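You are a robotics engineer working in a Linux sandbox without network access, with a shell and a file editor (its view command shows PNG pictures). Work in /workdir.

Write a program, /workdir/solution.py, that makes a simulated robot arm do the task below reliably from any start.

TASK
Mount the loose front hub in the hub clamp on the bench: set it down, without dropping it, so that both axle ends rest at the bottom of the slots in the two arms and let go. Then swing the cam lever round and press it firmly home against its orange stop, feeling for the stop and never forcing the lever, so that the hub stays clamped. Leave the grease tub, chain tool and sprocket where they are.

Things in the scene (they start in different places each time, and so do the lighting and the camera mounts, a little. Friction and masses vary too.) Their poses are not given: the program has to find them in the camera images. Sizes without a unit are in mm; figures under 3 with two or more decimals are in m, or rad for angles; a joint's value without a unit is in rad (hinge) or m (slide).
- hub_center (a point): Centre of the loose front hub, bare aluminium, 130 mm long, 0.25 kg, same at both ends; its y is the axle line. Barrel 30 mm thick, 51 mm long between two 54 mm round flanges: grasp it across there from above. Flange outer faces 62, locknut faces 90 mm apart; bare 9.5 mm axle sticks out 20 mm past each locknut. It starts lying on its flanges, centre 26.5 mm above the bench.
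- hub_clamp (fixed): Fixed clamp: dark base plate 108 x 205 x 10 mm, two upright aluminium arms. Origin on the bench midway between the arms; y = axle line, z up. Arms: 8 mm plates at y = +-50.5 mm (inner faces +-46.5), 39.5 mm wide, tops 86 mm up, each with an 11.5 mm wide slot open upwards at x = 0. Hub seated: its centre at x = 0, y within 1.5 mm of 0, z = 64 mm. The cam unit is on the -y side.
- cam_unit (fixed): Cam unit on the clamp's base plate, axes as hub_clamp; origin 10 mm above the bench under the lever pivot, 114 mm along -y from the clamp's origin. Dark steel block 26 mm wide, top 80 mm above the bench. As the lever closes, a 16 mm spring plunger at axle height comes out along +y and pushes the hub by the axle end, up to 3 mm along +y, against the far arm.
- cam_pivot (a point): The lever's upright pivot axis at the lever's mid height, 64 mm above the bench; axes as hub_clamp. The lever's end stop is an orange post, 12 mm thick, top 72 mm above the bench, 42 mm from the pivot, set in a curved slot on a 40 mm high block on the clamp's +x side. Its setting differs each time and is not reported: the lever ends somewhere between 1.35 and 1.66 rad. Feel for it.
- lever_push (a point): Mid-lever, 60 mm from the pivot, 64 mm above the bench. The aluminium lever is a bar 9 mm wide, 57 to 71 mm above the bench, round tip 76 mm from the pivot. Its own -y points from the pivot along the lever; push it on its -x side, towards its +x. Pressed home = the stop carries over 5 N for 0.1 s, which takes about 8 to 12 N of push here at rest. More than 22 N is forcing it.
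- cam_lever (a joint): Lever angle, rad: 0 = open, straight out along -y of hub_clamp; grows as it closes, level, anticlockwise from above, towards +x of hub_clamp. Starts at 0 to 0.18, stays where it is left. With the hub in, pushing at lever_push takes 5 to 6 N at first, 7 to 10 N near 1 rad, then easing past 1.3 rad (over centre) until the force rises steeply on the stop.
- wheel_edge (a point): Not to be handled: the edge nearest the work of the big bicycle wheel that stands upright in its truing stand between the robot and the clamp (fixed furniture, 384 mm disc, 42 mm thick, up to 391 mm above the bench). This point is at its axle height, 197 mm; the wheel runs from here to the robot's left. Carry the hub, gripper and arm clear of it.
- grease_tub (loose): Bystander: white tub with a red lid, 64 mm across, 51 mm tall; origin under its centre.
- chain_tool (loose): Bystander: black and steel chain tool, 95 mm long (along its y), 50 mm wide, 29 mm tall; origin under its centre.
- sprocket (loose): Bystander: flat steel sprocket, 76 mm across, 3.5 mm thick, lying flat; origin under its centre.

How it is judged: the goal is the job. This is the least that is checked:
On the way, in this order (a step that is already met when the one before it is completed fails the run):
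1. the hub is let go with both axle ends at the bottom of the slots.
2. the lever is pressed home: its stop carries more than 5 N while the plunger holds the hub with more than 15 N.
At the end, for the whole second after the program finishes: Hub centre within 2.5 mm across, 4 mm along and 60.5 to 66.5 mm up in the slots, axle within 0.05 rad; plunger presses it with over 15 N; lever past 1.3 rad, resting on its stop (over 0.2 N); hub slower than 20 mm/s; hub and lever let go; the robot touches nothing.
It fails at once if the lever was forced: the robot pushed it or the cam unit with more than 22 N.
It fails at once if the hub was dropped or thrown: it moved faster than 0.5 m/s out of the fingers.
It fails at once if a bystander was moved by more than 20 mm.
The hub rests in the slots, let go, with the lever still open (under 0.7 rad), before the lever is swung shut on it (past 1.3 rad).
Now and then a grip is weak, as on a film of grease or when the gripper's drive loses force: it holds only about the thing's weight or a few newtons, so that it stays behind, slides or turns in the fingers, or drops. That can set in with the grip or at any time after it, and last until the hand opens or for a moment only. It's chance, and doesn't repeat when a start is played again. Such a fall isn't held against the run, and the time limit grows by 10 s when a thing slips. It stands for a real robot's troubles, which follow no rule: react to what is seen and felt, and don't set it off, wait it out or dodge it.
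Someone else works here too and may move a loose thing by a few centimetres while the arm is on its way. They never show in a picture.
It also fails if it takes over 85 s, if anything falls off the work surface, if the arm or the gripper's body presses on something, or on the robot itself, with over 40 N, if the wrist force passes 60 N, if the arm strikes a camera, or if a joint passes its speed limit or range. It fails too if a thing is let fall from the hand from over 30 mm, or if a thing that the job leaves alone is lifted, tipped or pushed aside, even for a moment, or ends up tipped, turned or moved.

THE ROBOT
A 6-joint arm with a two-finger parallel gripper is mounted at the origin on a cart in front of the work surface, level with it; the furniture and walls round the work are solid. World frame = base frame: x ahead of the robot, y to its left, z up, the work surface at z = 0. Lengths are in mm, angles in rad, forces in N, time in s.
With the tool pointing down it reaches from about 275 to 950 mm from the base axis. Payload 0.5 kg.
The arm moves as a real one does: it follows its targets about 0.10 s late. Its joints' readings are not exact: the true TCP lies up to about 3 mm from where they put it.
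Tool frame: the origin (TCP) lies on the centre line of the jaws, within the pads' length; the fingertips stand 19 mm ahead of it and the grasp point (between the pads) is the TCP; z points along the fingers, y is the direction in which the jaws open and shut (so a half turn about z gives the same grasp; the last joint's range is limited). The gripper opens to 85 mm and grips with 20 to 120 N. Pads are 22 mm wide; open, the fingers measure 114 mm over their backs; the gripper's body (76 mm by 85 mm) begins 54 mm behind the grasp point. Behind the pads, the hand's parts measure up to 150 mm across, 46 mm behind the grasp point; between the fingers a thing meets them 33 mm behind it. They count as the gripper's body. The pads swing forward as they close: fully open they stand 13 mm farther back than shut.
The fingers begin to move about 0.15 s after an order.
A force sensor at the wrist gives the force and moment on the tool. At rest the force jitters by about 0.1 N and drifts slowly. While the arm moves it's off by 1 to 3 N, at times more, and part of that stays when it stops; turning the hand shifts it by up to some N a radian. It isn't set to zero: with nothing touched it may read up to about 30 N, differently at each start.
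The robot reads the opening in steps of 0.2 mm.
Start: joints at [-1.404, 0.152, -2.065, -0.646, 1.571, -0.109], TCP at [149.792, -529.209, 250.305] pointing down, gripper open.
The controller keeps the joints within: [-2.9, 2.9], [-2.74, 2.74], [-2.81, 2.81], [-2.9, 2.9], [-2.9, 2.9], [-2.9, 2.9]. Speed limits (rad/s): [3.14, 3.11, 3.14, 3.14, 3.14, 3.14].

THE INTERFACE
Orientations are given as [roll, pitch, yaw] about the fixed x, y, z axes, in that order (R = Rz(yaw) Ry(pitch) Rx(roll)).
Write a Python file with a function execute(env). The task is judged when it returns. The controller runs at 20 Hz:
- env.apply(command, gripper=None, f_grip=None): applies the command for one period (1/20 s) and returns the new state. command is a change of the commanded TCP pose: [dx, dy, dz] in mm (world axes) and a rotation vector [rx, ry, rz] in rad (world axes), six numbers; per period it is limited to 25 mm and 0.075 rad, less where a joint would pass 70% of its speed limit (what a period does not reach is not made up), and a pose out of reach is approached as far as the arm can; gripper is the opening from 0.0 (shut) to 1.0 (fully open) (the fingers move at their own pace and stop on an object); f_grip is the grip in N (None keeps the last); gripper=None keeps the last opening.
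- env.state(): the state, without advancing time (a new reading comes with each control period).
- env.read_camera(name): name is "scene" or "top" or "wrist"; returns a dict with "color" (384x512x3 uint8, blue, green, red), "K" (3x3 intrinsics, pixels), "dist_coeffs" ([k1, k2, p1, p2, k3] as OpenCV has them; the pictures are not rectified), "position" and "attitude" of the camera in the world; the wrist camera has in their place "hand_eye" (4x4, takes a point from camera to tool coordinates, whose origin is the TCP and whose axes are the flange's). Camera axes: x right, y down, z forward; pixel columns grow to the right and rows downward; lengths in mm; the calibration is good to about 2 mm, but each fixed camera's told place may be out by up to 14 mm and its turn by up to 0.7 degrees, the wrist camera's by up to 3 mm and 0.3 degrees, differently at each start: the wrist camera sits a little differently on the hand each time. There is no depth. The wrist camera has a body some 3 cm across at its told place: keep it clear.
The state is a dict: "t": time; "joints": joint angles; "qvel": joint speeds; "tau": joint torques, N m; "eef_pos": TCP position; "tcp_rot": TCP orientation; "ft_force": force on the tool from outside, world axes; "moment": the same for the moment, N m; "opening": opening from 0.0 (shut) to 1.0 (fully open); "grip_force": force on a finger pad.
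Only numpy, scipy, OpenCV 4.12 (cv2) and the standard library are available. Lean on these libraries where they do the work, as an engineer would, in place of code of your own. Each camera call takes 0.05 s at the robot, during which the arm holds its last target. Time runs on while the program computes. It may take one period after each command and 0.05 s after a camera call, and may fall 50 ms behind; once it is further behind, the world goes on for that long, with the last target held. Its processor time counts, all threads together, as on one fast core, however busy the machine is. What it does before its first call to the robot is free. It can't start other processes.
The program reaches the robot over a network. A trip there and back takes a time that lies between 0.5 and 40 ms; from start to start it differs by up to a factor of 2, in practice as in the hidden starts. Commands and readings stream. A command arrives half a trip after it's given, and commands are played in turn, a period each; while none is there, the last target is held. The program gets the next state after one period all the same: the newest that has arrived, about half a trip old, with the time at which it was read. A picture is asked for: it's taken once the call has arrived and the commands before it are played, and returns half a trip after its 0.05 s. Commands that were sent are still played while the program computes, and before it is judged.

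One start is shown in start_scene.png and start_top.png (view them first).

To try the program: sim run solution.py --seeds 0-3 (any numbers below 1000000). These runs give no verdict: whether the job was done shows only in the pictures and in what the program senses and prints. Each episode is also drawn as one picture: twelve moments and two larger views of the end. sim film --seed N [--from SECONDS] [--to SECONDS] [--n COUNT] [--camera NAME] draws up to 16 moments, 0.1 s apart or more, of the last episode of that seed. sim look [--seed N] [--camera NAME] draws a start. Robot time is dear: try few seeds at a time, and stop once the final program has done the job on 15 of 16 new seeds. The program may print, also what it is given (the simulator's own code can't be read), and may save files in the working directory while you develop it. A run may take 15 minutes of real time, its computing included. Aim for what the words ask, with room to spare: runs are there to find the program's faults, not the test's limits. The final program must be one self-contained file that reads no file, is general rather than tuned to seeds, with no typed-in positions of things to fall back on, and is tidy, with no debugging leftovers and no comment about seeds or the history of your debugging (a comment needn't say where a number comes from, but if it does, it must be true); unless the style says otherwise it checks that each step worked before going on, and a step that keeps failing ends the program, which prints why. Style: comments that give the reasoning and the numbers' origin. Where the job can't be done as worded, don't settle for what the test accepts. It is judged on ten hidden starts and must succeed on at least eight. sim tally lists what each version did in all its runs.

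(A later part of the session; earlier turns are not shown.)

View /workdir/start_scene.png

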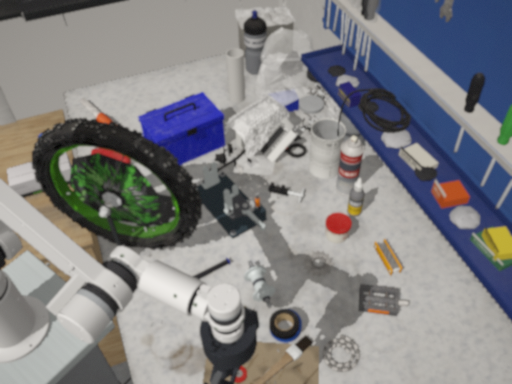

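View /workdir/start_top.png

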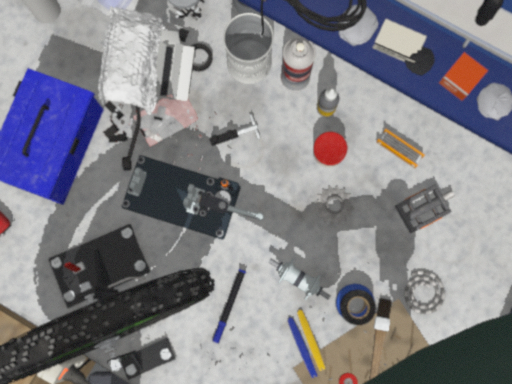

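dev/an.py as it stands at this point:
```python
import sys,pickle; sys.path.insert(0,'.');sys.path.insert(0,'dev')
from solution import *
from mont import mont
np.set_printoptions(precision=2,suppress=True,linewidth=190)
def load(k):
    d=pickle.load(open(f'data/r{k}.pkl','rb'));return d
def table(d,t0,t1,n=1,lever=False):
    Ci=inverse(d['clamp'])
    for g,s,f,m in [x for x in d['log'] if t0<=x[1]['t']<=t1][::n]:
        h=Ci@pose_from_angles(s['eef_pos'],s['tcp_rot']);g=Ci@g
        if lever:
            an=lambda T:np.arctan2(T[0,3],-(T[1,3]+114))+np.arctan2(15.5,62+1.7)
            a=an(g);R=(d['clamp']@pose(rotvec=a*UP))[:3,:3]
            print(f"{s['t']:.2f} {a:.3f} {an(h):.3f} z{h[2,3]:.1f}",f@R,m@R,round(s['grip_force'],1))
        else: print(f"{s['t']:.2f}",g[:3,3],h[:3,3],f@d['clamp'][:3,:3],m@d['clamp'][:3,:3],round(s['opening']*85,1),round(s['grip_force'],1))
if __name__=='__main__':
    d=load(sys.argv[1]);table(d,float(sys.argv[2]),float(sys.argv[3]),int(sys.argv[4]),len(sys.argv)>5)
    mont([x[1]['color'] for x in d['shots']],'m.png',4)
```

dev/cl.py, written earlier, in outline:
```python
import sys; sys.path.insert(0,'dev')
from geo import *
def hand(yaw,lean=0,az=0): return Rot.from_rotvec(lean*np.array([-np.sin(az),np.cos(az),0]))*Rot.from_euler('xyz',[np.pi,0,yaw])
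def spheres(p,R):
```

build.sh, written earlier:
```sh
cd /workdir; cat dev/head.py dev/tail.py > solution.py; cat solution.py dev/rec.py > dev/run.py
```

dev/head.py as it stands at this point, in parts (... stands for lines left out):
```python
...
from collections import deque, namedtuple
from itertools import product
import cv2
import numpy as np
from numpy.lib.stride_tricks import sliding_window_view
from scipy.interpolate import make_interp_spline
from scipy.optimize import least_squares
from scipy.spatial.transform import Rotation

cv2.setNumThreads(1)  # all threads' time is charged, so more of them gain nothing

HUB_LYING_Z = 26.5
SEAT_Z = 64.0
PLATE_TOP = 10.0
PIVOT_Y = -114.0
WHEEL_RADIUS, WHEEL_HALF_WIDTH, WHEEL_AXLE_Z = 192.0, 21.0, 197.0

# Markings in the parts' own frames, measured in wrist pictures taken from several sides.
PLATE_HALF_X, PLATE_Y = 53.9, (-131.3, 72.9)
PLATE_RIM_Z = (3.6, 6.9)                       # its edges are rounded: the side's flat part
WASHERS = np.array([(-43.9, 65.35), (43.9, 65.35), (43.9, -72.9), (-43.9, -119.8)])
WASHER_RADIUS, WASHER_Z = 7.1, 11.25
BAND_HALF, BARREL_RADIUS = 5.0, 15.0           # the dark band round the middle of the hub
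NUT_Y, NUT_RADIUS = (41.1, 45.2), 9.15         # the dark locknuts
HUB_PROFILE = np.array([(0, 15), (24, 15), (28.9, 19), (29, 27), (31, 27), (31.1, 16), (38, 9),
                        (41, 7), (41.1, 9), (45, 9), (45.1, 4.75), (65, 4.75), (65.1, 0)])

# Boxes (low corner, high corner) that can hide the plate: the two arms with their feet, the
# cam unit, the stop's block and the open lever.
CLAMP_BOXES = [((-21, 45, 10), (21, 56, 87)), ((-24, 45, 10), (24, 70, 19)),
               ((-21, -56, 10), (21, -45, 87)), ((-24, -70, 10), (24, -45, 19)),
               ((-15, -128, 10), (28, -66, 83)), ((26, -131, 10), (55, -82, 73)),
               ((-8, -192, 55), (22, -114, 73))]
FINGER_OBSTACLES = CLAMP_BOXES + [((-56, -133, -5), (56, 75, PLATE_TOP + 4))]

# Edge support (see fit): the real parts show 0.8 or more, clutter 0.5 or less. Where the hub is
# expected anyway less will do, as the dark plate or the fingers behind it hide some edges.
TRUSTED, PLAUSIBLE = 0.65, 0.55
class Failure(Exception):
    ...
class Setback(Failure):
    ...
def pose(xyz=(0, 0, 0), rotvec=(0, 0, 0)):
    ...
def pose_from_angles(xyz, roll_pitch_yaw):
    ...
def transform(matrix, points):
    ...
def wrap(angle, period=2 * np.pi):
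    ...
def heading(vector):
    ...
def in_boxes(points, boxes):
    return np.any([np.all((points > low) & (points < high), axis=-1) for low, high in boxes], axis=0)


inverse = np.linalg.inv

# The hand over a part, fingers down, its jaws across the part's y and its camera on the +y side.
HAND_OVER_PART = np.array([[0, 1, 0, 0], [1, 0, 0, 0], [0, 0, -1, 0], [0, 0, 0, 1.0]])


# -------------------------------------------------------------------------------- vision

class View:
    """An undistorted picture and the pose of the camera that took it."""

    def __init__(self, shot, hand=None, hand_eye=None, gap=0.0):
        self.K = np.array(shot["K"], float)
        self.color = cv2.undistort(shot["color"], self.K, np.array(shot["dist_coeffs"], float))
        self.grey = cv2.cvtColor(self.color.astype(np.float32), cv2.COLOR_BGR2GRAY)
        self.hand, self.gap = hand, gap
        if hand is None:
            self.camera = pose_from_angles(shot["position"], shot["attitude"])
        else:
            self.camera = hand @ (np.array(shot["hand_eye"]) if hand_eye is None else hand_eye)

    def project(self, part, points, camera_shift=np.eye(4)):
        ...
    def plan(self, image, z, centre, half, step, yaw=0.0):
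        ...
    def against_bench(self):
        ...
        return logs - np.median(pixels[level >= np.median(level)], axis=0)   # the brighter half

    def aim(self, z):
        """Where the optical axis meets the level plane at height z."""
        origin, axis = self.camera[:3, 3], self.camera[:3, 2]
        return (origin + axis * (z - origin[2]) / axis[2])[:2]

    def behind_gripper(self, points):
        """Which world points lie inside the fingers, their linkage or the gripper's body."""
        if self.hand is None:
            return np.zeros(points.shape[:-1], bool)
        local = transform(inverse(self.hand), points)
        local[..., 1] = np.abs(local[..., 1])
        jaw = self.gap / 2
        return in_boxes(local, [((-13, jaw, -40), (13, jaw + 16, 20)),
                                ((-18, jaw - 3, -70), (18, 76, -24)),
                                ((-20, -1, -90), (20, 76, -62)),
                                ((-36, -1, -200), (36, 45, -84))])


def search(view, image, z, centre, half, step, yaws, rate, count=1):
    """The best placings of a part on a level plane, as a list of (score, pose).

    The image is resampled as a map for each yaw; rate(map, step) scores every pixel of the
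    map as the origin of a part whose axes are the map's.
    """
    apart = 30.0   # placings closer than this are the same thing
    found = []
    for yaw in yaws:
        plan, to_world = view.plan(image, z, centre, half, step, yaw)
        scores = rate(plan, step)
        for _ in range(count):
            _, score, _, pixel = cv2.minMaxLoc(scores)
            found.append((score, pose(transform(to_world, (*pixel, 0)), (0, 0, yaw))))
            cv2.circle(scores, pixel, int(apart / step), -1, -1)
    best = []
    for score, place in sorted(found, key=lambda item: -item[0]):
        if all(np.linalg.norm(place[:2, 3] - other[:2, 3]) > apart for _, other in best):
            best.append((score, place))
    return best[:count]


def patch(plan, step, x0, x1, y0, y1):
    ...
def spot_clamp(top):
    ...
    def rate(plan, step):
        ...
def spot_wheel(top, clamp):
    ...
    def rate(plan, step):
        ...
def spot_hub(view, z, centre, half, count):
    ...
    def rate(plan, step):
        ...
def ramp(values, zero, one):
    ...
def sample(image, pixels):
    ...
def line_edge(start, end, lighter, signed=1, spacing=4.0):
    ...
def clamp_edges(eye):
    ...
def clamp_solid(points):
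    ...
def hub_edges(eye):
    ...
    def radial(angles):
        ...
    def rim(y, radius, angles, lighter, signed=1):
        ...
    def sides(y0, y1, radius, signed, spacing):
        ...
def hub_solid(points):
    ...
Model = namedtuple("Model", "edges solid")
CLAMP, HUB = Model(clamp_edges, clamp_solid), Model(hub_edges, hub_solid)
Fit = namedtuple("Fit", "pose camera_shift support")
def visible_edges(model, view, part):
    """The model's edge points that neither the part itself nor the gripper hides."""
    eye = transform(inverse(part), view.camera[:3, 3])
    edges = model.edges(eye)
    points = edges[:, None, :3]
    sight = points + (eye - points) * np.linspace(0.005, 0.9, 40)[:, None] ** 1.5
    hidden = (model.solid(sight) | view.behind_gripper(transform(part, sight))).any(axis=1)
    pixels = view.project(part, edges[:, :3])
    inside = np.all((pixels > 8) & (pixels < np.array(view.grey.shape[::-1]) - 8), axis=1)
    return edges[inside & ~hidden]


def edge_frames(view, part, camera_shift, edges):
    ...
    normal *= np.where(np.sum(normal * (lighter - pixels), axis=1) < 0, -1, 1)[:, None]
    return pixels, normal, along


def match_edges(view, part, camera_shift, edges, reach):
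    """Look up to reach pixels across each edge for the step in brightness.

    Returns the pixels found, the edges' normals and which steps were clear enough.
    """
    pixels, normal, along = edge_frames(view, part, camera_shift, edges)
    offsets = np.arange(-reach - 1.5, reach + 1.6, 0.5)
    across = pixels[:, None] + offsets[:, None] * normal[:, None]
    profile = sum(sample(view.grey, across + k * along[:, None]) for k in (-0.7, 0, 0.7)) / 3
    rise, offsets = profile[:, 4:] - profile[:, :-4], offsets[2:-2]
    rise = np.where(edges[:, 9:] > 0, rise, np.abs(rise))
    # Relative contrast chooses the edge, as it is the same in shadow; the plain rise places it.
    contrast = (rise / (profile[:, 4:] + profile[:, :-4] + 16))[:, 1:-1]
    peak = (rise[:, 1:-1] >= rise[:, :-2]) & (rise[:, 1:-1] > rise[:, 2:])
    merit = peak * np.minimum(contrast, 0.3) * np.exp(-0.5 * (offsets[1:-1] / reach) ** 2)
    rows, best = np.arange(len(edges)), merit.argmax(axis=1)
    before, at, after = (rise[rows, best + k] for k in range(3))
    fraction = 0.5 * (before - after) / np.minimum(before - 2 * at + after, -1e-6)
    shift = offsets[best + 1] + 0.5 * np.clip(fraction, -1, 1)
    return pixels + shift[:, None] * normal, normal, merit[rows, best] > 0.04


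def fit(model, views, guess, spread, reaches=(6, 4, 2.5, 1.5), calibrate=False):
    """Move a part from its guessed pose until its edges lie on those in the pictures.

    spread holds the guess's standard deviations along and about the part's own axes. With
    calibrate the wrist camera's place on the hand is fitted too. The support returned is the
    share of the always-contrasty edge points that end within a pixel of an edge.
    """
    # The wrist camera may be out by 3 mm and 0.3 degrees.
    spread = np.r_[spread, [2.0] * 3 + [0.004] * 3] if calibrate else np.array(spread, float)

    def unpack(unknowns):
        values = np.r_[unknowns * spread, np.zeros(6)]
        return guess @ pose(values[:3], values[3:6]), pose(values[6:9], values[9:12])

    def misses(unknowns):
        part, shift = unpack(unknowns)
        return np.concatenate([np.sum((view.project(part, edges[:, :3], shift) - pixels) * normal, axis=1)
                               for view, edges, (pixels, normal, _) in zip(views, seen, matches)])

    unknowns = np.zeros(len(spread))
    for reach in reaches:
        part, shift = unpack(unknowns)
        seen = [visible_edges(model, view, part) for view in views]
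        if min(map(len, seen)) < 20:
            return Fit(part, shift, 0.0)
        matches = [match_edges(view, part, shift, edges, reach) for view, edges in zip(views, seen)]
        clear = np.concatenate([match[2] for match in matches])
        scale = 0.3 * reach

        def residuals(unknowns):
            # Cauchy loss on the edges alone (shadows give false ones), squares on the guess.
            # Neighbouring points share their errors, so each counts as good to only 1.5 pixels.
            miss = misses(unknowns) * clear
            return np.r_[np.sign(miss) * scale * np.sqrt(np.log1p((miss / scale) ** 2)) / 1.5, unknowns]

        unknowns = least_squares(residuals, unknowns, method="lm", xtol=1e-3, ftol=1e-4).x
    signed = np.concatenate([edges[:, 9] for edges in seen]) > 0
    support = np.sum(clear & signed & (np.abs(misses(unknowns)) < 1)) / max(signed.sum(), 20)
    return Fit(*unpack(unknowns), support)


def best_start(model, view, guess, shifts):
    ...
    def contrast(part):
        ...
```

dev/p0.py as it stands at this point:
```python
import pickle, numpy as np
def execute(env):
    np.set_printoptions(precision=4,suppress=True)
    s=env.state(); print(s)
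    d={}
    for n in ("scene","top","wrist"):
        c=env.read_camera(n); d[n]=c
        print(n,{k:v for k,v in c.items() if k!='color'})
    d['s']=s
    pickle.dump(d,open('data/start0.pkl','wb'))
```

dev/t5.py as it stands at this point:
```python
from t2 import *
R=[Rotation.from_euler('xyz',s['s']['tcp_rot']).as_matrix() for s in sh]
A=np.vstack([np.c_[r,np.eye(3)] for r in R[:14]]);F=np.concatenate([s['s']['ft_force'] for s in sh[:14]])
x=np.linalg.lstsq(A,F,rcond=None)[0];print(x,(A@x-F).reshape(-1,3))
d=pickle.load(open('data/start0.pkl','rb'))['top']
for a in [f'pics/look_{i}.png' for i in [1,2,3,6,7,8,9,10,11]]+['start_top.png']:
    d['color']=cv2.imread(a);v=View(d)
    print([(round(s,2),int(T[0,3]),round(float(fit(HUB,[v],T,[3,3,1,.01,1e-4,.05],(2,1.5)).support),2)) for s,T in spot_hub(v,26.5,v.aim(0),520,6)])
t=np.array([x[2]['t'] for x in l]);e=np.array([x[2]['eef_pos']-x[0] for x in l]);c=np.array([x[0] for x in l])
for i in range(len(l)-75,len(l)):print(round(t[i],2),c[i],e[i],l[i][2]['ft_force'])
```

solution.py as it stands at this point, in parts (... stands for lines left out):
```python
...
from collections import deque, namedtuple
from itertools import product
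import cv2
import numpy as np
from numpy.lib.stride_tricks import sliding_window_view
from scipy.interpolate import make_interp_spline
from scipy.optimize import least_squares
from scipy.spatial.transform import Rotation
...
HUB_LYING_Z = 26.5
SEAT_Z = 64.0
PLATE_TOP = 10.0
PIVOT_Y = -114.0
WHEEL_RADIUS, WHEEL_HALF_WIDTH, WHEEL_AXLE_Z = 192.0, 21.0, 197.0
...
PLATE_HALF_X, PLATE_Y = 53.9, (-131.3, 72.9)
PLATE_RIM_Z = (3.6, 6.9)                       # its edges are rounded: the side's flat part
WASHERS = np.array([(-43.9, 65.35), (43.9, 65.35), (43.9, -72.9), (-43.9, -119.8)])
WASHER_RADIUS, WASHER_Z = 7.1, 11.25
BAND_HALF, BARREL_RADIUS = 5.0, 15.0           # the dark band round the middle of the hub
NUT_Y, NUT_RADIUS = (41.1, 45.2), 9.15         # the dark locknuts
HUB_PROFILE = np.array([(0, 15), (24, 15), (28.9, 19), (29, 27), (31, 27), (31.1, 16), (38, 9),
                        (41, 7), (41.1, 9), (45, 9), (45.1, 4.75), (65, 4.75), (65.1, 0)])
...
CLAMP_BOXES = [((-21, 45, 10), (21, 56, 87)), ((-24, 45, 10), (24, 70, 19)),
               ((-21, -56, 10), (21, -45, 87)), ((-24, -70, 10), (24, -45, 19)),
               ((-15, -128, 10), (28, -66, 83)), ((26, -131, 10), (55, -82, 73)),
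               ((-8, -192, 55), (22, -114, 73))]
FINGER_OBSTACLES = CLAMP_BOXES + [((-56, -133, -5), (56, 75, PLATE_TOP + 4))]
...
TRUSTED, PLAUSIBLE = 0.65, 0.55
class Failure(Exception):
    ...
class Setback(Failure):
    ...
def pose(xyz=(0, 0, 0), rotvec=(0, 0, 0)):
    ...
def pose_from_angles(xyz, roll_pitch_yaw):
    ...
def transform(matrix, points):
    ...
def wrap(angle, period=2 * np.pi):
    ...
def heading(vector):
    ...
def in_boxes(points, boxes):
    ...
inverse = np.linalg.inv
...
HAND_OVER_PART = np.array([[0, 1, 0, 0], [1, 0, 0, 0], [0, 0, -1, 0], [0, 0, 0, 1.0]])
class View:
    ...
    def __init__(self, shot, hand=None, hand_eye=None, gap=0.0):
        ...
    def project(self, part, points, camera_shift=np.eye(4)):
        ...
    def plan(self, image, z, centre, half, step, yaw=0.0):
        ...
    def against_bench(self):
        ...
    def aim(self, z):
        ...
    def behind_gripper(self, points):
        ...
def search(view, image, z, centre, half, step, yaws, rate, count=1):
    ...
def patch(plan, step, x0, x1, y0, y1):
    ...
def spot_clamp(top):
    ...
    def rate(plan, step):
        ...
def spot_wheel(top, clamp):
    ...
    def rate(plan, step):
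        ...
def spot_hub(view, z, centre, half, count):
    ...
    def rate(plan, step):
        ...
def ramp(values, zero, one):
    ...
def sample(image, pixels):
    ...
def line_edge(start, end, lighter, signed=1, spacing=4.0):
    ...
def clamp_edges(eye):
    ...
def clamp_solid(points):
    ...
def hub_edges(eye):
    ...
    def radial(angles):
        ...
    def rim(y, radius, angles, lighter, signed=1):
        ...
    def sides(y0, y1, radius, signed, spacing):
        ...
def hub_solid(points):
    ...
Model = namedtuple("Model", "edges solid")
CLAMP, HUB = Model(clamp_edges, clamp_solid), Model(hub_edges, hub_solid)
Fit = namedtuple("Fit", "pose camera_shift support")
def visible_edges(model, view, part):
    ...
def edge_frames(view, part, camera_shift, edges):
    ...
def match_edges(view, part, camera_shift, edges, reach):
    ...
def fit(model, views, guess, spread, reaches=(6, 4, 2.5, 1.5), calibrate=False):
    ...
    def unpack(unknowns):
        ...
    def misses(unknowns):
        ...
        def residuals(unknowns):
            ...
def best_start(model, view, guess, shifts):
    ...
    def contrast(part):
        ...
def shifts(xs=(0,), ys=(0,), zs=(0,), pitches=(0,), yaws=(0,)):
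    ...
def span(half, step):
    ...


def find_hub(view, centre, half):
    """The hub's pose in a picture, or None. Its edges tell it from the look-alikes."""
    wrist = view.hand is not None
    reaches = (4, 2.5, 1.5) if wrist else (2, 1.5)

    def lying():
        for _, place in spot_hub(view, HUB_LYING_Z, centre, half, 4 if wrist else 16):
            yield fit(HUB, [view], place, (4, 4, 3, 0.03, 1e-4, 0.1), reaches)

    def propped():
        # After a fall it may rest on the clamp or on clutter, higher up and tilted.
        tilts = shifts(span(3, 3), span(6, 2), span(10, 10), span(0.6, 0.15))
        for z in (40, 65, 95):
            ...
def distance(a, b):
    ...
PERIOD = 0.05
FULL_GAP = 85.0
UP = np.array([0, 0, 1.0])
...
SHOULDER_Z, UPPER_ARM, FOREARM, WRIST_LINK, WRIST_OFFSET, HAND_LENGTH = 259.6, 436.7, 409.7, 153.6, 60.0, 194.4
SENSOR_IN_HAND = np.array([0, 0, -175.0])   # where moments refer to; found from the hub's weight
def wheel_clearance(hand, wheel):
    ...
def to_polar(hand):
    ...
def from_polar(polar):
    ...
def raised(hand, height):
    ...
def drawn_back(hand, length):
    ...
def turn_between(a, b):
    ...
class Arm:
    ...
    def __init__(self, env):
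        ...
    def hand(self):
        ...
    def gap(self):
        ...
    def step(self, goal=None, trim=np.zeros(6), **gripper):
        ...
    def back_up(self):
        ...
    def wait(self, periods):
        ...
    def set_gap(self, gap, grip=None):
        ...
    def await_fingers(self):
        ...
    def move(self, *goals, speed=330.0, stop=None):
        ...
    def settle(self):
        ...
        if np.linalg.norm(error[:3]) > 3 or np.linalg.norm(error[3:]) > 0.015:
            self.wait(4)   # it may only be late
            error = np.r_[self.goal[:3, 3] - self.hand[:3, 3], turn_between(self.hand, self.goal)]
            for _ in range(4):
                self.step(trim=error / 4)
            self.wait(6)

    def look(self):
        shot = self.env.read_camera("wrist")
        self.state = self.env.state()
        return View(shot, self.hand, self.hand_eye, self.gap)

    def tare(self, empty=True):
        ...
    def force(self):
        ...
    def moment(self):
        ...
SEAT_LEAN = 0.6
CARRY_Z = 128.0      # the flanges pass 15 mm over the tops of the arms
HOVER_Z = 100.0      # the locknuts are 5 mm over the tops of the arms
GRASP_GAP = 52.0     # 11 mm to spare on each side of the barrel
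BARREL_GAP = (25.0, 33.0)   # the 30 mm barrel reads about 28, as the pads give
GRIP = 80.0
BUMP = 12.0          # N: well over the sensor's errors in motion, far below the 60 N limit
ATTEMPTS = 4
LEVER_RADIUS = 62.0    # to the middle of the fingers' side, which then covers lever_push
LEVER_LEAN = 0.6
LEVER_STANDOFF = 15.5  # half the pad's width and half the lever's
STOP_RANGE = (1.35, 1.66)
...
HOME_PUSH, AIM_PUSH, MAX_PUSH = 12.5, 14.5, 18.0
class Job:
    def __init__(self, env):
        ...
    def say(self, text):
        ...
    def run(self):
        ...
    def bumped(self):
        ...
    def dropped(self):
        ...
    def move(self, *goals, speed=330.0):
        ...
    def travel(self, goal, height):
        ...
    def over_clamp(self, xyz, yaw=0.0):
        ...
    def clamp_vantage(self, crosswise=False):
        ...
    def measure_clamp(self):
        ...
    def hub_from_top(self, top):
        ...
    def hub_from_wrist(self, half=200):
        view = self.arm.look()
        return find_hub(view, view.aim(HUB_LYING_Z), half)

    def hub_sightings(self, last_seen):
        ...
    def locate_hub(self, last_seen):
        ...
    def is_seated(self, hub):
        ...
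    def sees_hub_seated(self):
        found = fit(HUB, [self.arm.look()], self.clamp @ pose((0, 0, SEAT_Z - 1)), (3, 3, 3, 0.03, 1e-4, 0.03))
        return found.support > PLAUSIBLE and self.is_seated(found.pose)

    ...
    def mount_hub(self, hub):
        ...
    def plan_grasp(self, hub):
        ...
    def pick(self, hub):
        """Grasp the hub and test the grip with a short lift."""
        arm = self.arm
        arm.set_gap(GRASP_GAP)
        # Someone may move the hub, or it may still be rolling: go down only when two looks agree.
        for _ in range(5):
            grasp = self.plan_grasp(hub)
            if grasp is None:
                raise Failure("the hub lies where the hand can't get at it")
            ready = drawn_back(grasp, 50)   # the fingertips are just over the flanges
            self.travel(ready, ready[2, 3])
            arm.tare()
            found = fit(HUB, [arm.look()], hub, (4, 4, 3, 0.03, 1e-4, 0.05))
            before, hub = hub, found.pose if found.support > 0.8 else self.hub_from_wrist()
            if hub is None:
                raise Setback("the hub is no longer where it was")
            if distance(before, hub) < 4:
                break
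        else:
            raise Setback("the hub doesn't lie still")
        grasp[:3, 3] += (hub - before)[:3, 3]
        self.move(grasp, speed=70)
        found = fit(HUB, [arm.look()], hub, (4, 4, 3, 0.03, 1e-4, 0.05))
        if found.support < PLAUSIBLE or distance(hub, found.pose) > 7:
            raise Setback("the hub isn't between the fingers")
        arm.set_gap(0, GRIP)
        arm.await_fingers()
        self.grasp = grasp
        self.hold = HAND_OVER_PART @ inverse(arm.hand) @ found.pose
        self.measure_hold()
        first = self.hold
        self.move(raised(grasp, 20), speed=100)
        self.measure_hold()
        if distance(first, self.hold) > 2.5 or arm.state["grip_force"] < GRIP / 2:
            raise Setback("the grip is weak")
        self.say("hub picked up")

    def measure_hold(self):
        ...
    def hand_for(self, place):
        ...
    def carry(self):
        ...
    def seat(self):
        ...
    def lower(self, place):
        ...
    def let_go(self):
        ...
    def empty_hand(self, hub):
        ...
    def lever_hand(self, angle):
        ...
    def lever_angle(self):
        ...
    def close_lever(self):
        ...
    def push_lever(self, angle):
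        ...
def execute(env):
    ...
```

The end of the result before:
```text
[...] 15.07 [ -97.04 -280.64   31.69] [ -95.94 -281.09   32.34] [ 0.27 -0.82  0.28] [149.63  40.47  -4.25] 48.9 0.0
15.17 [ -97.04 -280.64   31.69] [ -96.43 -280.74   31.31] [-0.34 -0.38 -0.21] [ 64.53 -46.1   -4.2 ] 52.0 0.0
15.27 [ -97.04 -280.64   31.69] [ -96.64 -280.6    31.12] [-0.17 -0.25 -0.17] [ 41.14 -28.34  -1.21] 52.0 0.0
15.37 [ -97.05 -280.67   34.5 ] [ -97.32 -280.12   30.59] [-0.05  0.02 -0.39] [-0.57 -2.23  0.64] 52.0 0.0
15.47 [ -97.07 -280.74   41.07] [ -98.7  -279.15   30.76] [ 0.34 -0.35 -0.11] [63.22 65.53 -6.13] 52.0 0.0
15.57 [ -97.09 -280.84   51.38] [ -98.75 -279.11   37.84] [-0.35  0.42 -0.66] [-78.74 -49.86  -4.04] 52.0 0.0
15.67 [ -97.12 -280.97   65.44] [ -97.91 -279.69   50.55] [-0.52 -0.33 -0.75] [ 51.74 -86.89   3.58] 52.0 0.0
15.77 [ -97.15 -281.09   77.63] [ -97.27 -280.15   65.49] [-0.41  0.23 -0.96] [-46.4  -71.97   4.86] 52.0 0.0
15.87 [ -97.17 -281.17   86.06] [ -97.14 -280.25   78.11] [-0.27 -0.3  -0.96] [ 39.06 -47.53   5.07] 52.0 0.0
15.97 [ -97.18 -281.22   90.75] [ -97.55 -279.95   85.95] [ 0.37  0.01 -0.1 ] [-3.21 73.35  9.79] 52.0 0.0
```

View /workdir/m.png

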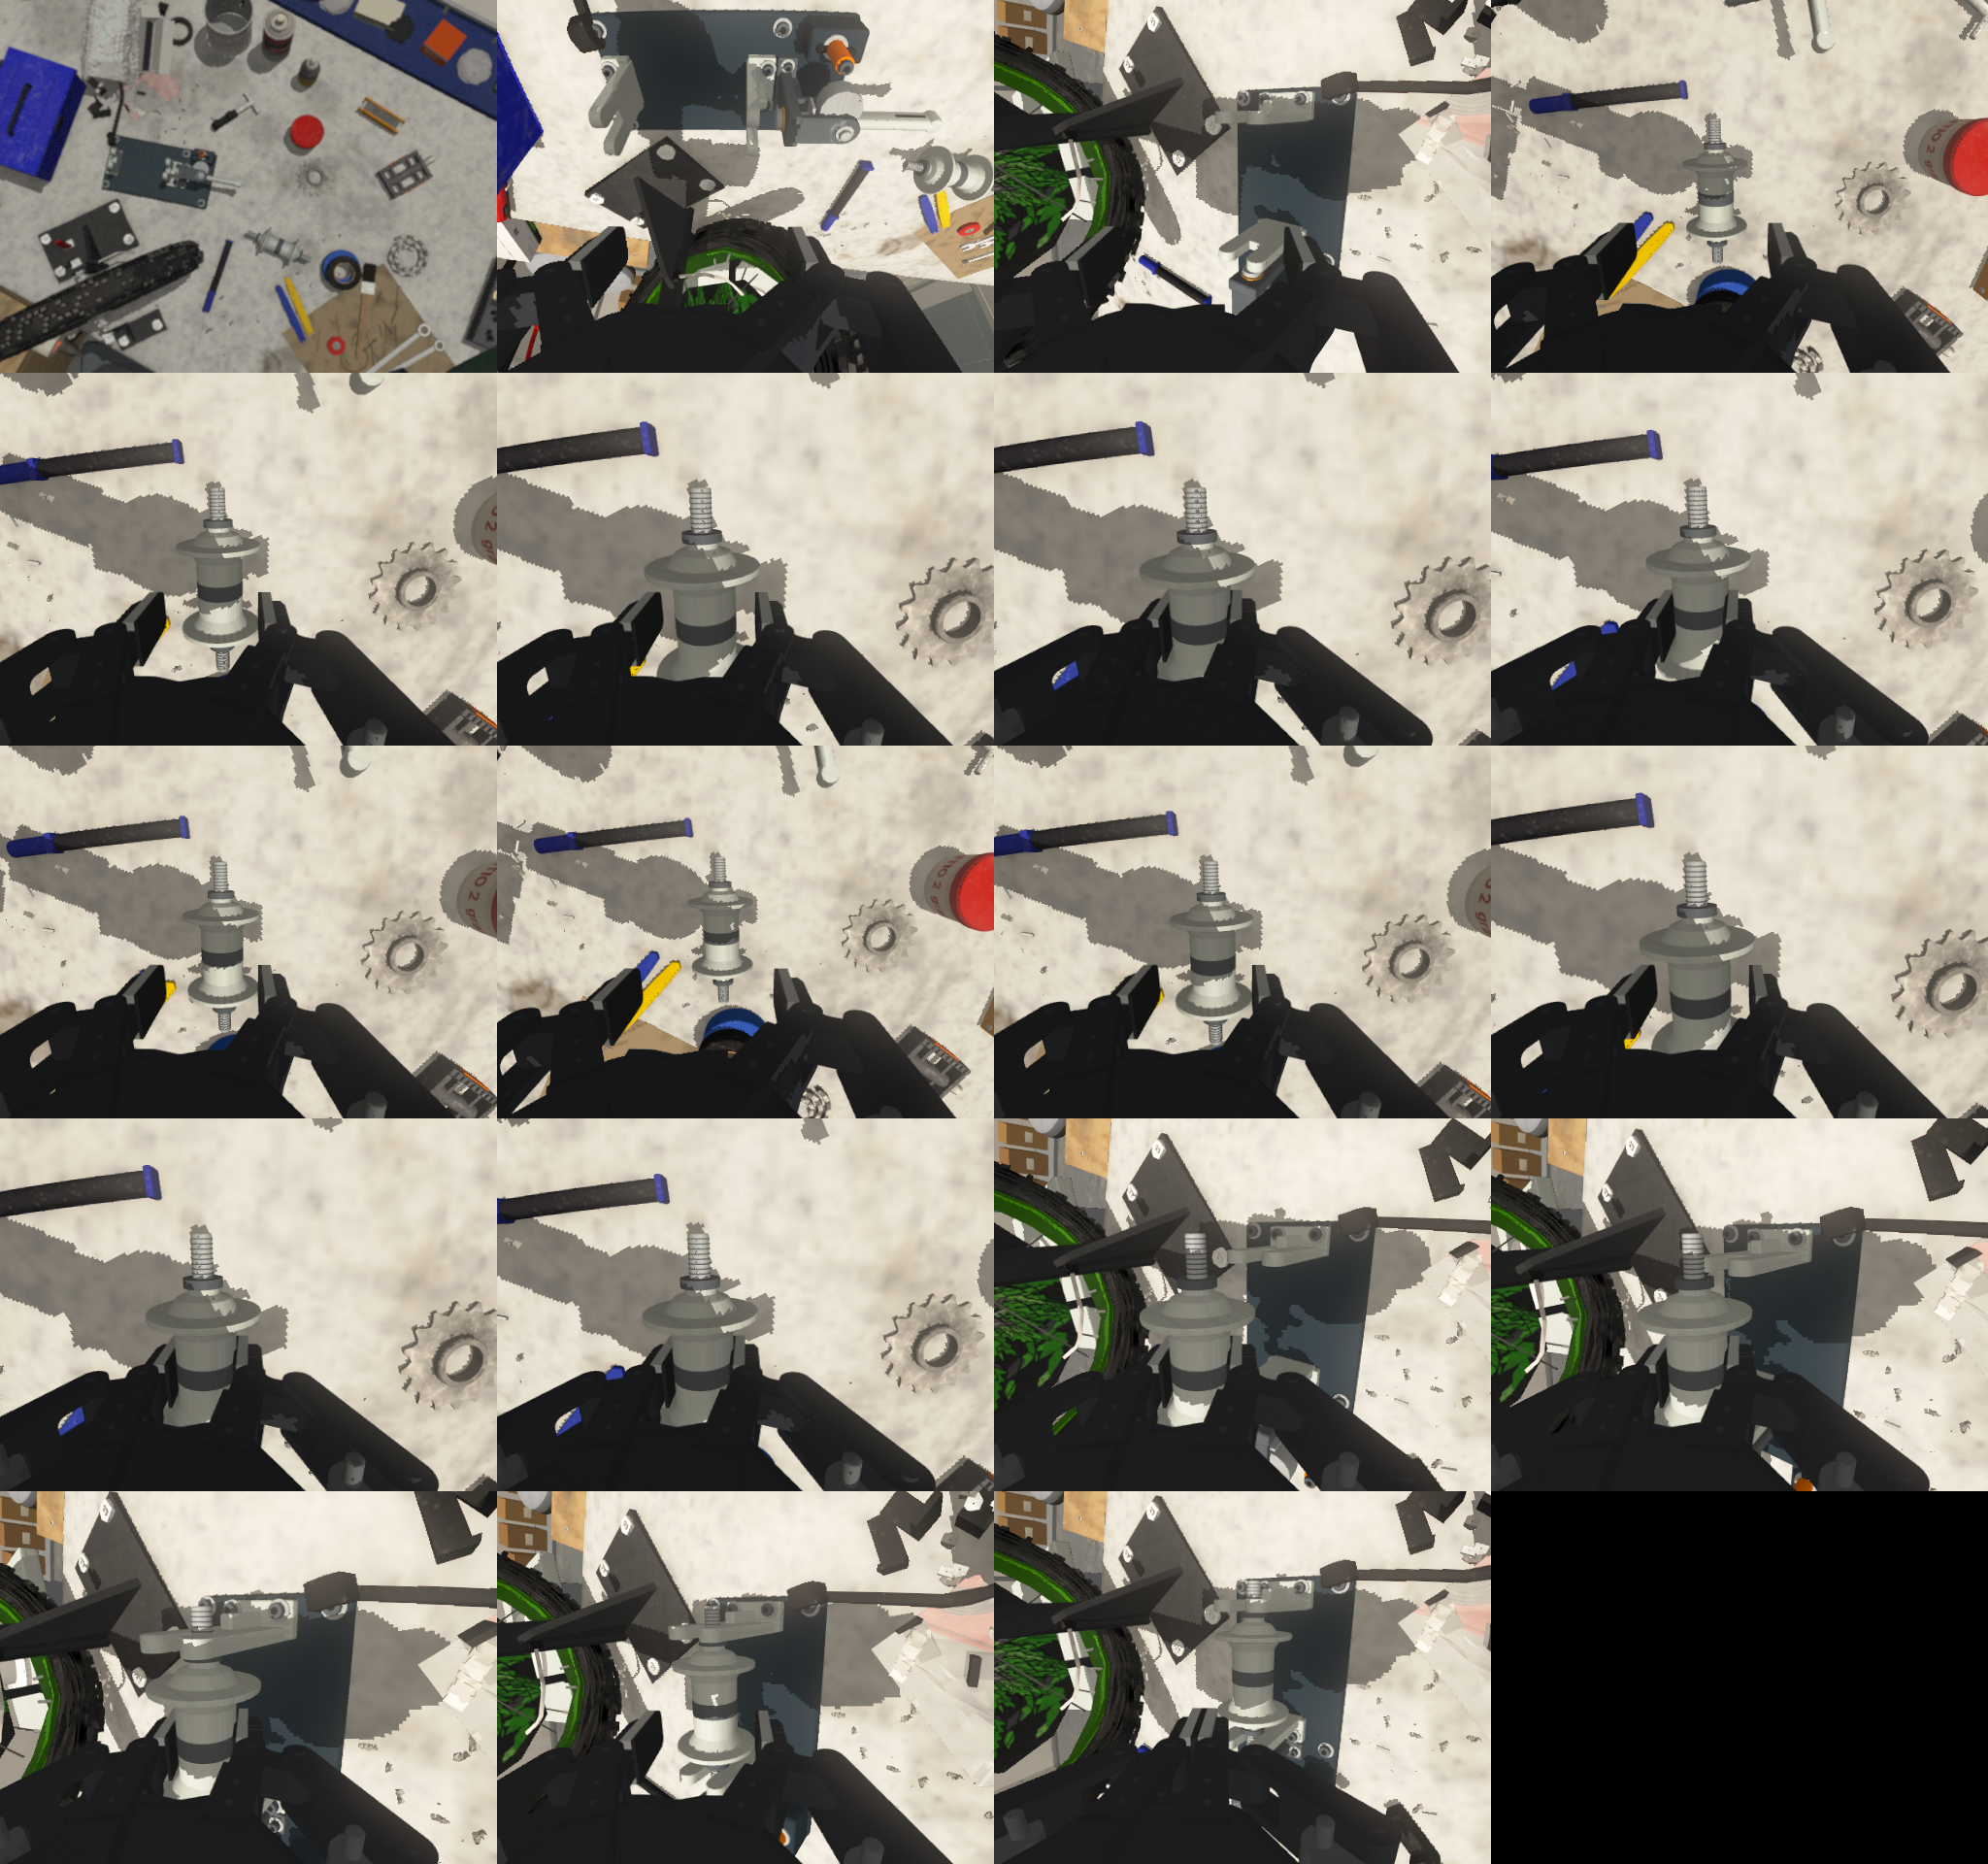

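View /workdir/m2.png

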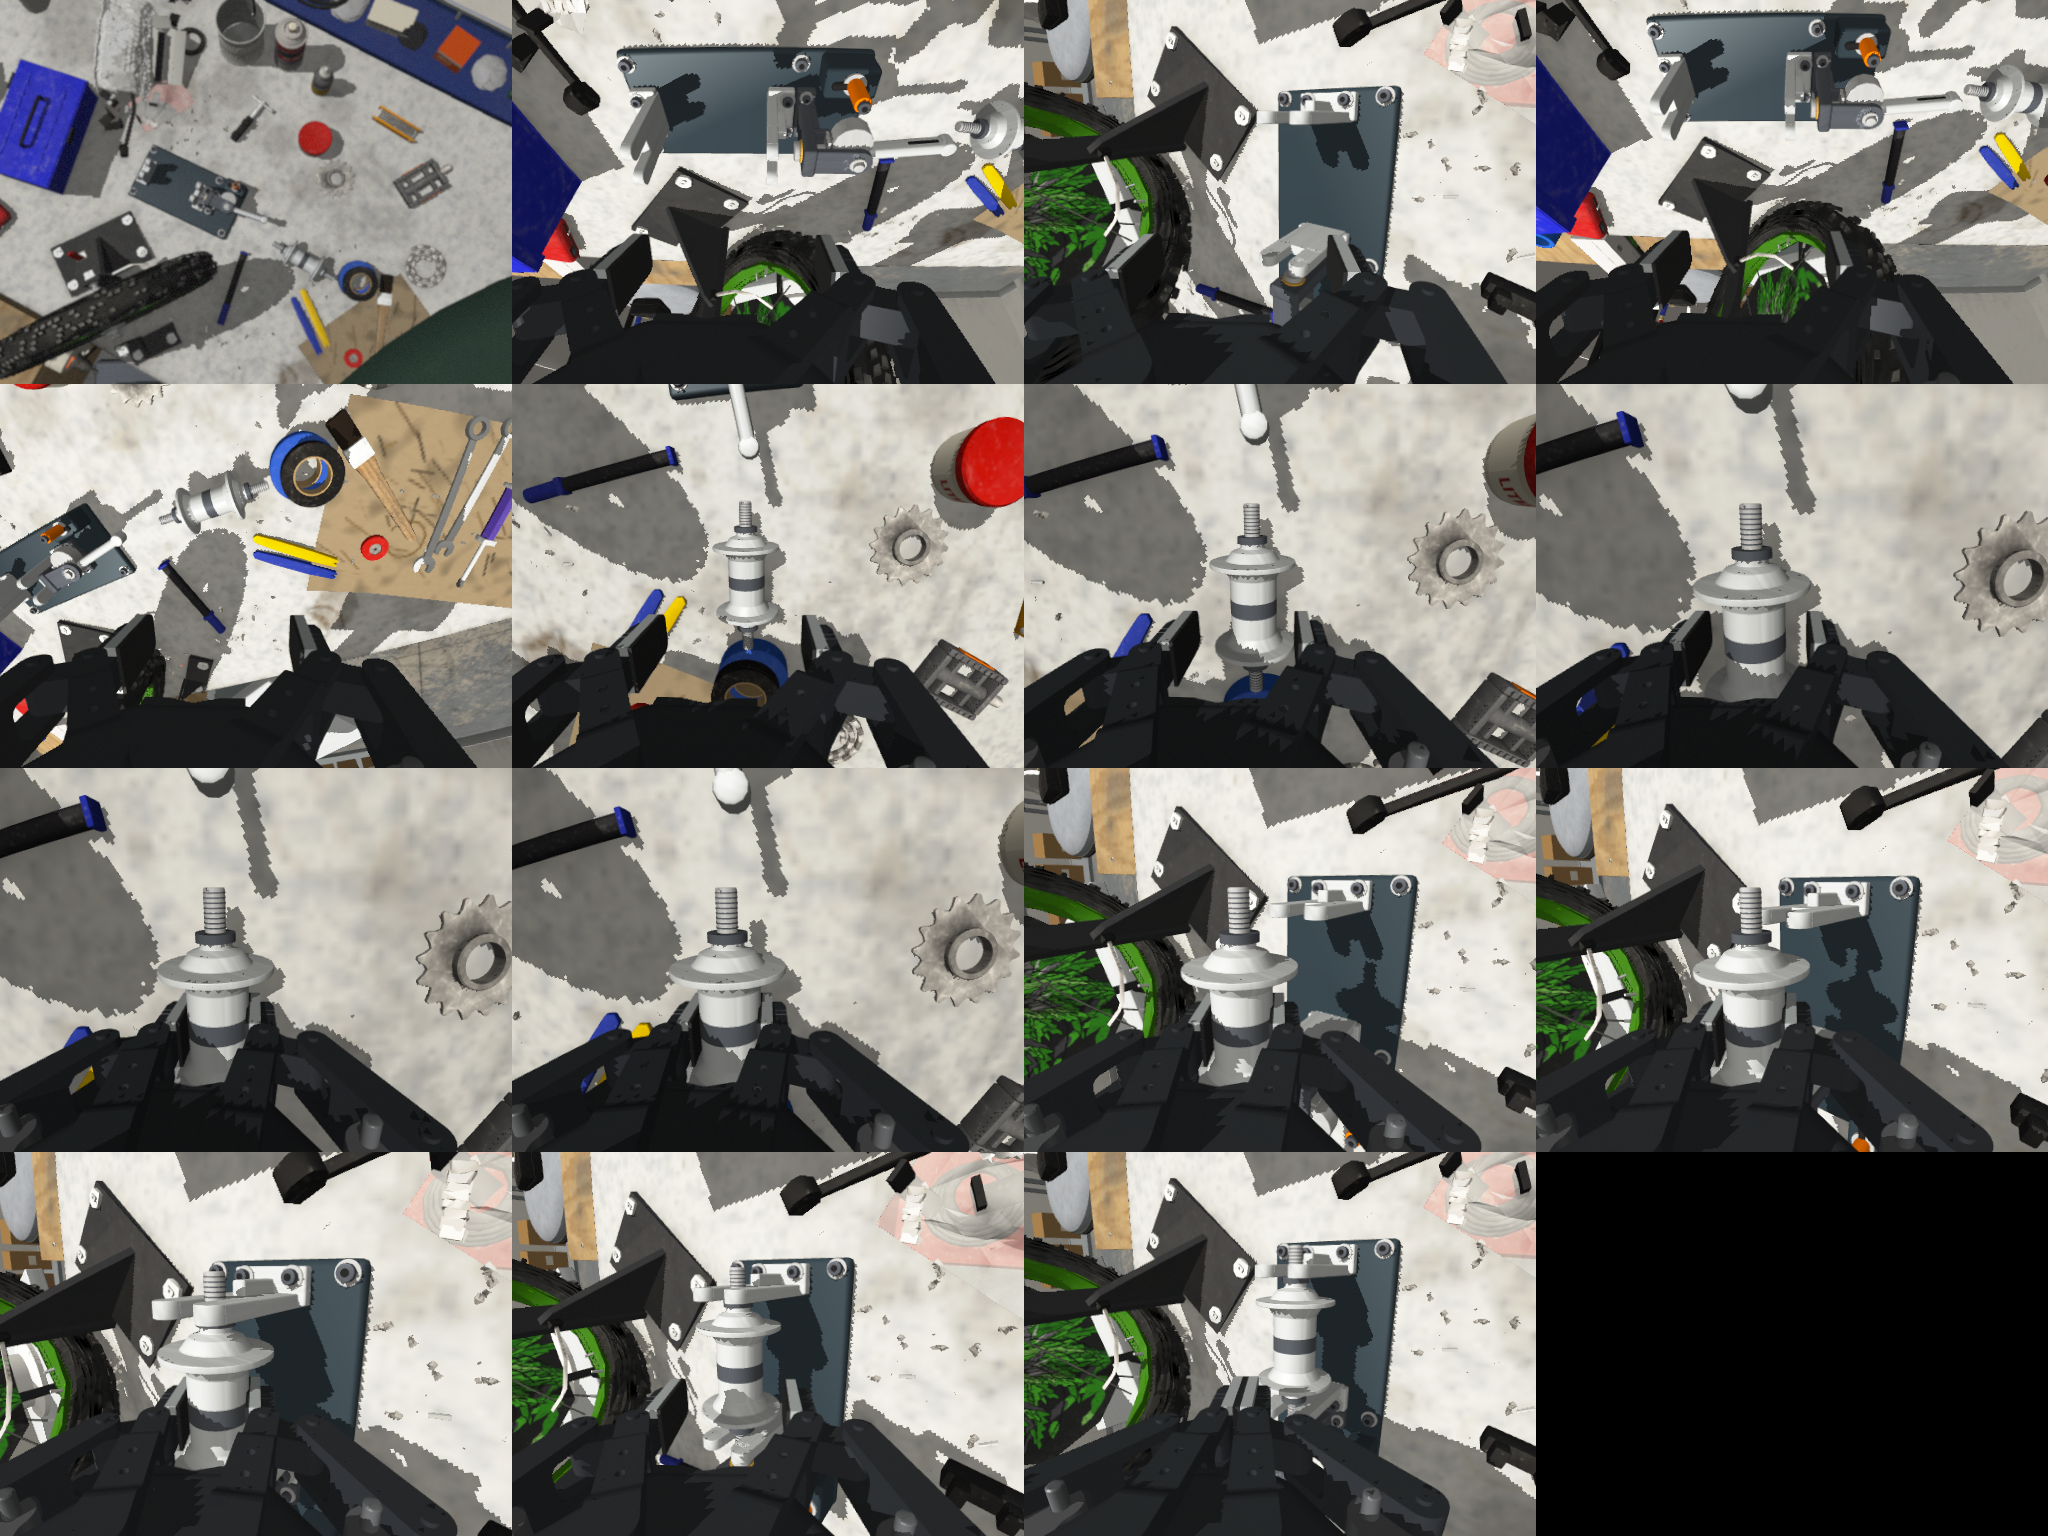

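```bash
cd /workdir; python3 - <<'E'
s=open('dev/head.py').read()
s=s.replace('''    """An undistorted picture and the pose of the camera that took it."""

    def __init__(self, shot, hand=None, hand_eye=None, gap=0.0):''','''    """An undistorted picture, the pose of its camera and what is known to block the view."""

    def __init__(self, shot, hand=None, hand_eye=None, gap=0.0, clamp=None):''')
s=s.replace("self.hand, self.gap = hand, gap","self.hand, self.gap, self.clamp = hand, gap, clamp")
a=s.index("    def behind_gripper");b=s.index("def search(")
s=s[:a]+'''    def blocked(self, points):
        """Which world points lie inside the clamp, the fingers, their linkage or the gripper's body."""
        inside = np.zeros(points.shape[:-1], bool)
        if self.clamp is not None:
            inside |= clamp_solid(transform(inverse(self.clamp), points))
        if self.hand is not None:
            local = transform(inverse(self.hand), points)
            local[..., 1] = np.abs(local[..., 1])
            jaw = self.gap / 2
            inside |= in_boxes(local, [((-13, jaw, -40), (13, jaw + 16, 20)), ((-18, jaw - 3, -70), (18, 76, -24)),
                                       ((-20, -1, -90), (20, 76, -62)), ((-36, -1, -200), (36, 45, -84))])
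        return inside


'''+s[b:]
s=s.replace("view.behind_gripper(","view.blocked(").replace("that neither the part itself nor the gripper hides","that neither the part itself nor anything known hides")
s=s.replace('''CLAMP_BOXES = [((-21, 45, 10), (21, 56, 87)), ((-24, 45, 10), (24, 70, 19)),
               ((-21, -56, 10), (21, -45, 87)), ((-24, -70, 10), (24, -45, 19)),''','''CLAMP_BOXES = [((-21, 46, 10), (21, 55, 86)), ((-24, 46, 10), (24, 70, 19)),
               ((-21, -55, 10), (21, -46, 86)), ((-24, -70, 10), (24, -46, 19)),''')
s=s.replace("Boxes (low corner, high corner) that can hide the plate:","What stands on the plate, as boxes (low corner, high corner):")
s=s.replace("Returns the pixels found, the edges' normals and which steps were clear enough.","Returns the pixels found, the edges' normals and the steps' relative contrasts.")
s=s.replace("normal, merit[rows, best] > 0.04","normal, merit[rows, best]")
s=s.replace("clear = np.concatenate([match[2] for match in matches])","contrast = np.concatenate([match[2] for match in matches])").replace("misses(unknowns) * clear","misses(unknowns) * (contrast > 0.04)")
s=s.replace("support = np.sum(clear & signed & (np.abs(misses(unknowns)) < 1)) / max(signed.sum(), 20)","support = np.sum(signed & (contrast > CT) & (np.abs(misses(unknowns)) < TOL)) / max(signed.sum(), 35)")
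s=s.replace("HUB_LYING_Z = 26.5","CT,TOL=0.04,1\nHUB_LYING_Z = 26.5")
open('dev/head.py','w').write(s)
s=open('dev/tail.py').read()
s=s.replace('''    def lying():
''','''    def lying():
        nudges = shifts(span(4, 2), span(2, 2), yaws=span(0.16, 0.08))
''').replace("yield fit(HUB, [view], place, (4, 4, 3, 0.03, 1e-4, 0.1), reaches)","yield fit(HUB, [view], best_start(HUB, view, place, nudges), (4, 4, 3, 0.03, 1e-4, 0.1), reaches)")
s=s.replace("def look(self):","def look(self, clamp=None):").replace("self.hand_eye, self.gap)","self.hand_eye, self.gap, clamp)")
s=s.replace("self.arm.look()","self.arm.look(self.clamp)").replace("[arm.look()]","[arm.look(self.clamp)]")
open('dev/tail.py','w').write(s)
E
sh dev/build.sh; cat > dev/t6.py <<'E'
from an import *
import solution as S, glob,time
def views(d):
    for n,r,s in d['shots']:
        yield s['t'],(View(r) if n=='top' else View(r,pose_from_angles(s['eef_pos'],s['tcp_rot']),d['he'],85*s['opening'],d['clamp']))
if __name__=='__main__':
  tops=[]
  d0=pickle.load(open('data/start0.pkl','rb'))['top']
  for a in [f'pics/look_{i}.png' for i in [1,2,3,6,7,8,9,10,11]]+['start_top.png']:
    d0['color']=cv2.imread(a);tops.append(View(d0))
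  D=[load(k) for k in ('9017','2416','29136','72851')]
  tops+=[next(views(d))[1] for d in D]
  def sup(v,T,sp,r):
    o=[]
    for S.CT,S.TOL in((.04,1),(.08,1),(.04,.6),(.08,.6),(.12,.7)):o.append(fit(HUB,[v],T,sp,r).support)
    return np.array(o)
  nud=shifts(span(4,2),span(2,2),yaws=span(.16,.08))
  for v in tops:
    R=[(sup(v,best_start(HUB,v,T,nud),(4,4,3,.03,1e-4,.1),(2,1.5)),np.hypot(T[0,3]-420,T[1,3]+345)<45,k) for k,(s,T) in enumerate(spot_hub(v,26.5,(570,-130),480,16))]
    print('top true',[(r,k) for r,t,k in R if t][:1],'false',np.max([r for r,t,k in R if not t],axis=0))
  for d in D[:2]:
    for t,v in views(d):
        if v.hand is None: continue
        if t>23:
            T=d['clamp']@pose((0,0,63))
            if v.gap>22 and v.gap<35: T=v.hand@HAND_OVER_PART@pose((0,.3,-1))
            print(round(t,1),'clamp',sup(v,T,(3,3,3,.03,1e-4,.03),(6,4,2.5,1.5)))
        elif v.gap>40:
            R=sorted([(tuple(sup(v,best_start(HUB,v,T,nud),(4,4,3,.03,1e-4,.1),(4,2.5,1.5)))) for z in(26.5,65) for s,T in spot_hub(v,z,v.aim(26),300,4)])[::-1]
            print(round(t,1),*np.array(R[:3]))
E
python3 dev/t6.py
python3 - <<'E'
import sys;sys.path.insert(0,'dev')
from cl import *
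for c,yaw in[((555,-133),-.47),((550,-140),-.55)]:
    Rc=Rot.from_euler('z',yaw)
    for z in(66,110,128):
     for l,a in((.6,0),(.6,.3),(.75,0),(.75,.3)):
      th=-.15;p=np.r_[c,z]+Rc.apply([0,-114,0])+(Rc*Rot.from_euler('z',th)).apply([-15.5,-63,0])
      print(c,z,l,a,clear(p,hand(yaw+th,l,yaw+th-1.57+a),(398,-216)))
E
```

```text
top true [(array([0.92, 0.9 , 0.78, 0.75, 0.76]), 0)] false [0.47 0.42 0.35 0.32 0.33]
top true [(array([0.89, 0.83, 0.81, 0.76, 0.67]), 1)] false [0.59 0.57 0.35 0.35 0.45]
top true [(array([0.83, 0.75, 0.78, 0.72, 0.65]), 2)] false [0.57 0.55 0.47 0.47 0.42]
top true [(array([0.98, 0.97, 0.94, 0.93, 0.87]), 0)] false [0.46 0.43 0.4  0.37 0.37]
top true [(array([0.97, 0.97, 0.92, 0.92, 0.86]), 0)] false [0.56 0.46 0.5  0.43 0.36]
top true [(array([0.92, 0.9 , 0.83, 0.83, 0.83]), 0)] false [0.5  0.45 0.42 0.34 0.38]
top true [(array([0.9 , 0.86, 0.85, 0.82, 0.66]), 0)] false [0.56 0.55 0.45 0.44 0.37]
top true [(array([0.9 , 0.87, 0.81, 0.78, 0.73]), 0)] false [0.56 0.5  0.48 0.45 0.44]
top true [(array([0.99, 0.99, 0.96, 0.96, 0.95]), 0)] false [0.53 0.47 0.4  0.35 0.35]
top true [(array([0.99, 0.97, 0.95, 0.93, 0.82]), 0)] false [0.55 0.51 0.42 0.37 0.43]
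top true [(array([0.84, 0.79, 0.83, 0.77, 0.68]), 1)] false [0.49 0.44 0.39 0.35 0.34]
top true [(array([0.79, 0.74, 0.73, 0.7 , 0.62]), 1)] false [0.55 0.53 0.45 0.43 0.4 ]
top true [(array([0.96, 0.95, 0.94, 0.93, 0.9 ]), 0)] false [0.56 0.43 0.42 0.34 0.35]
top true [(array([0.97, 0.97, 0.89, 0.89, 0.88]), 0)] false [0.54 0.43 0.45 0.31 0.32]
3.5 [0.38 0.35 0.29 0.27 0.31] [0.34 0.33 0.29 0.28 0.27] [0.33 0.3  0.22 0.22 0.25]
5.8 [0.36 0.23 0.31 0.2  0.2 ] [0.32 0.32 0.25 0.25 0.25] [0.3  0.28 0.24 0.23 0.23]
9.4 [0.9  0.86 0.81 0.79 0.75] [0.33 0.32 0.21 0.2  0.21] [0.29 0.29 0.21 0.21 0.25]
10.8 [0.28 0.27 0.22 0.22 0.17] [0.28 0.28 0.18 0.18 0.19] [0.23 0.19 0.19 0.18 0.16]
12.2 [0.98 0.98 0.95 0.95 0.95] [0.22 0.19 0.22 0.19 0.16] [0.21 0.19 0.17 0.15 0.17]
16.5 [0.95 0.93 0.9  0.9  0.89] [0.3  0.28 0.17 0.15 0.12] [0.29 0.2  0.25 0.16 0.16]
17.7 [0.86 0.82 0.82 0.79 0.8 ] [0.31 0.2  0.17 0.11 0.09] [0.24 0.22 0.15 0.14 0.17]
19.0 [0.24 0.23 0.17 0.16 0.15] [0.23 0.2  0.19 0.17 0.16] [0.22 0.12 0.16 0.07 0.06]
20.5 [0.99 0.96 0.98 0.95 0.95] [0.34 0.33 0.28 0.28 0.31] [0.23 0.23 0.16 0.16 0.17]
24.1 clamp [0.86 0.83 0.86 0.83 0.78]
25.3 clamp [0.8  0.78 0.78 0.78 0.78]
28.0 clamp [0.91 0.91 0.91 0.91 0.91]
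29.9 clamp [0.87 0.82 0.84 0.8  0.77]
45.5 clamp [0.77 0.69 0.77 0.69 0.69]
3.4 [0.42 0.42 0.34 0.33 0.32] [0.36 0.32 0.28 0.25 0.25] [0.31 0.29 0.21 0.19 0.2 ]
5.7 [0.34 0.32 0.23 0.23 0.26] [0.33 0.21 0.26 0.14 0.19] [0.32 0.2  0.27 0.17 0.16]
8.5 [0.67 0.64 0.6  0.57 0.57] [0.48 0.46 0.44 0.42 0.44] [0.46 0.44 0.24 0.22 0.27]
11.4 [0.89 0.89 0.83 0.83 0.84] [0.59 0.49 0.51 0.41 0.41] [0.55 0.41 0.44 0.31 0.26]
14.1 [0.96 0.92 0.81 0.81 0.81] [0.38 0.34 0.35 0.31 0.31] [0.26 0.26 0.18 0.18 0.18]
15.4 [1.   1.   0.93 0.93 0.93] [0.37 0.32 0.26 0.24 0.26] [0.26 0.23 0.26 0.23 0.2 ]
16.9 [0.95 0.95 0.9  0.9  0.9 ] [0.29 0.26 0.17 0.14 0.14] [0.24 0.22 0.22 0.21 0.19]
24.5 clamp [0.9 0.9 0.9 0.9 0.9]
26.4 clamp [0.91 0.89 0.82 0.8  0.77]
43.0 clamp [0.92 0.86 0.83 0.81 0.8 ]
(555, -133) 66 0.6 0 [96.86 57.2  55.67 62.03 41.97]
(555, -133) 66 0.6 0.3 [87.17 46.85 49.85 69.28 39.94]
(555, -133) 66 0.75 0 [110.94  70.34  71.61  67.32  41.97]
(555, -133) 66 0.75 0.3 [104.25  65.26  68.26  76.03  40.07]
(555, -133) 110 0.6 0 [99.6  59.15 60.39 53.15 23.28]
(555, -133) 110 0.6 0.3 [96.01 57.47 60.47 60.61 22.44]
(555, -133) 110 0.75 0 [114.15  73.43  76.4   57.75  23.28]
(555, -133) 110 0.75 0.3 [113.77  76.7   79.7   66.74  22.86]
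(555, -133) 128 0.6 0 [101.86  61.42  63.87  51.38  17.54]
(555, -133) 128 0.6 0.3 [101.18  63.74  66.74  58.88  17.24]
(555, -133) 128 0.75 0 [116.5   75.98  78.98  55.66  17.54]
(555, -133) 128 0.75 0.3 [119.1   83.06  86.06  64.71  17.78]
(550, -140) 66 0.6 0 [111.99  72.81  65.47  52.85  34.09]
(550, -140) 66 0.6 0.3 [97.85 57.11 59.69 60.57 31.82]
(550, -140) 66 0.75 0 [125.5   85.8   82.42  57.71  34.09]
(550, -140) 66 0.75 0.3 [112.63  72.07  75.07  67.    31.86]
(550, -140) 110 0.6 0 [112.49  72.83  69.49  43.67  14.79]
(550, -140) 110 0.6 0.3 [103.96  63.82  66.82  51.64  13.73]
(550, -140) 110 0.75 0 [126.52  86.16  86.04  47.82  14.79]
(550, -140) 110 0.75 0.3 [119.76  80.39  83.39  57.42  14.06]
(550, -140) 128 0.6 0 [113.51  73.38  72.48  41.84   8.83]
(550, -140) 128 0.6 0.3 [107.88  68.42  71.42  49.86   8.33]
(550, -140) 128 0.75 0 [127.67  87.11  88.02  45.66   8.83]
(550, -140) 128 0.75 0.3 [124.    85.42  88.42  55.33   8.79]
```

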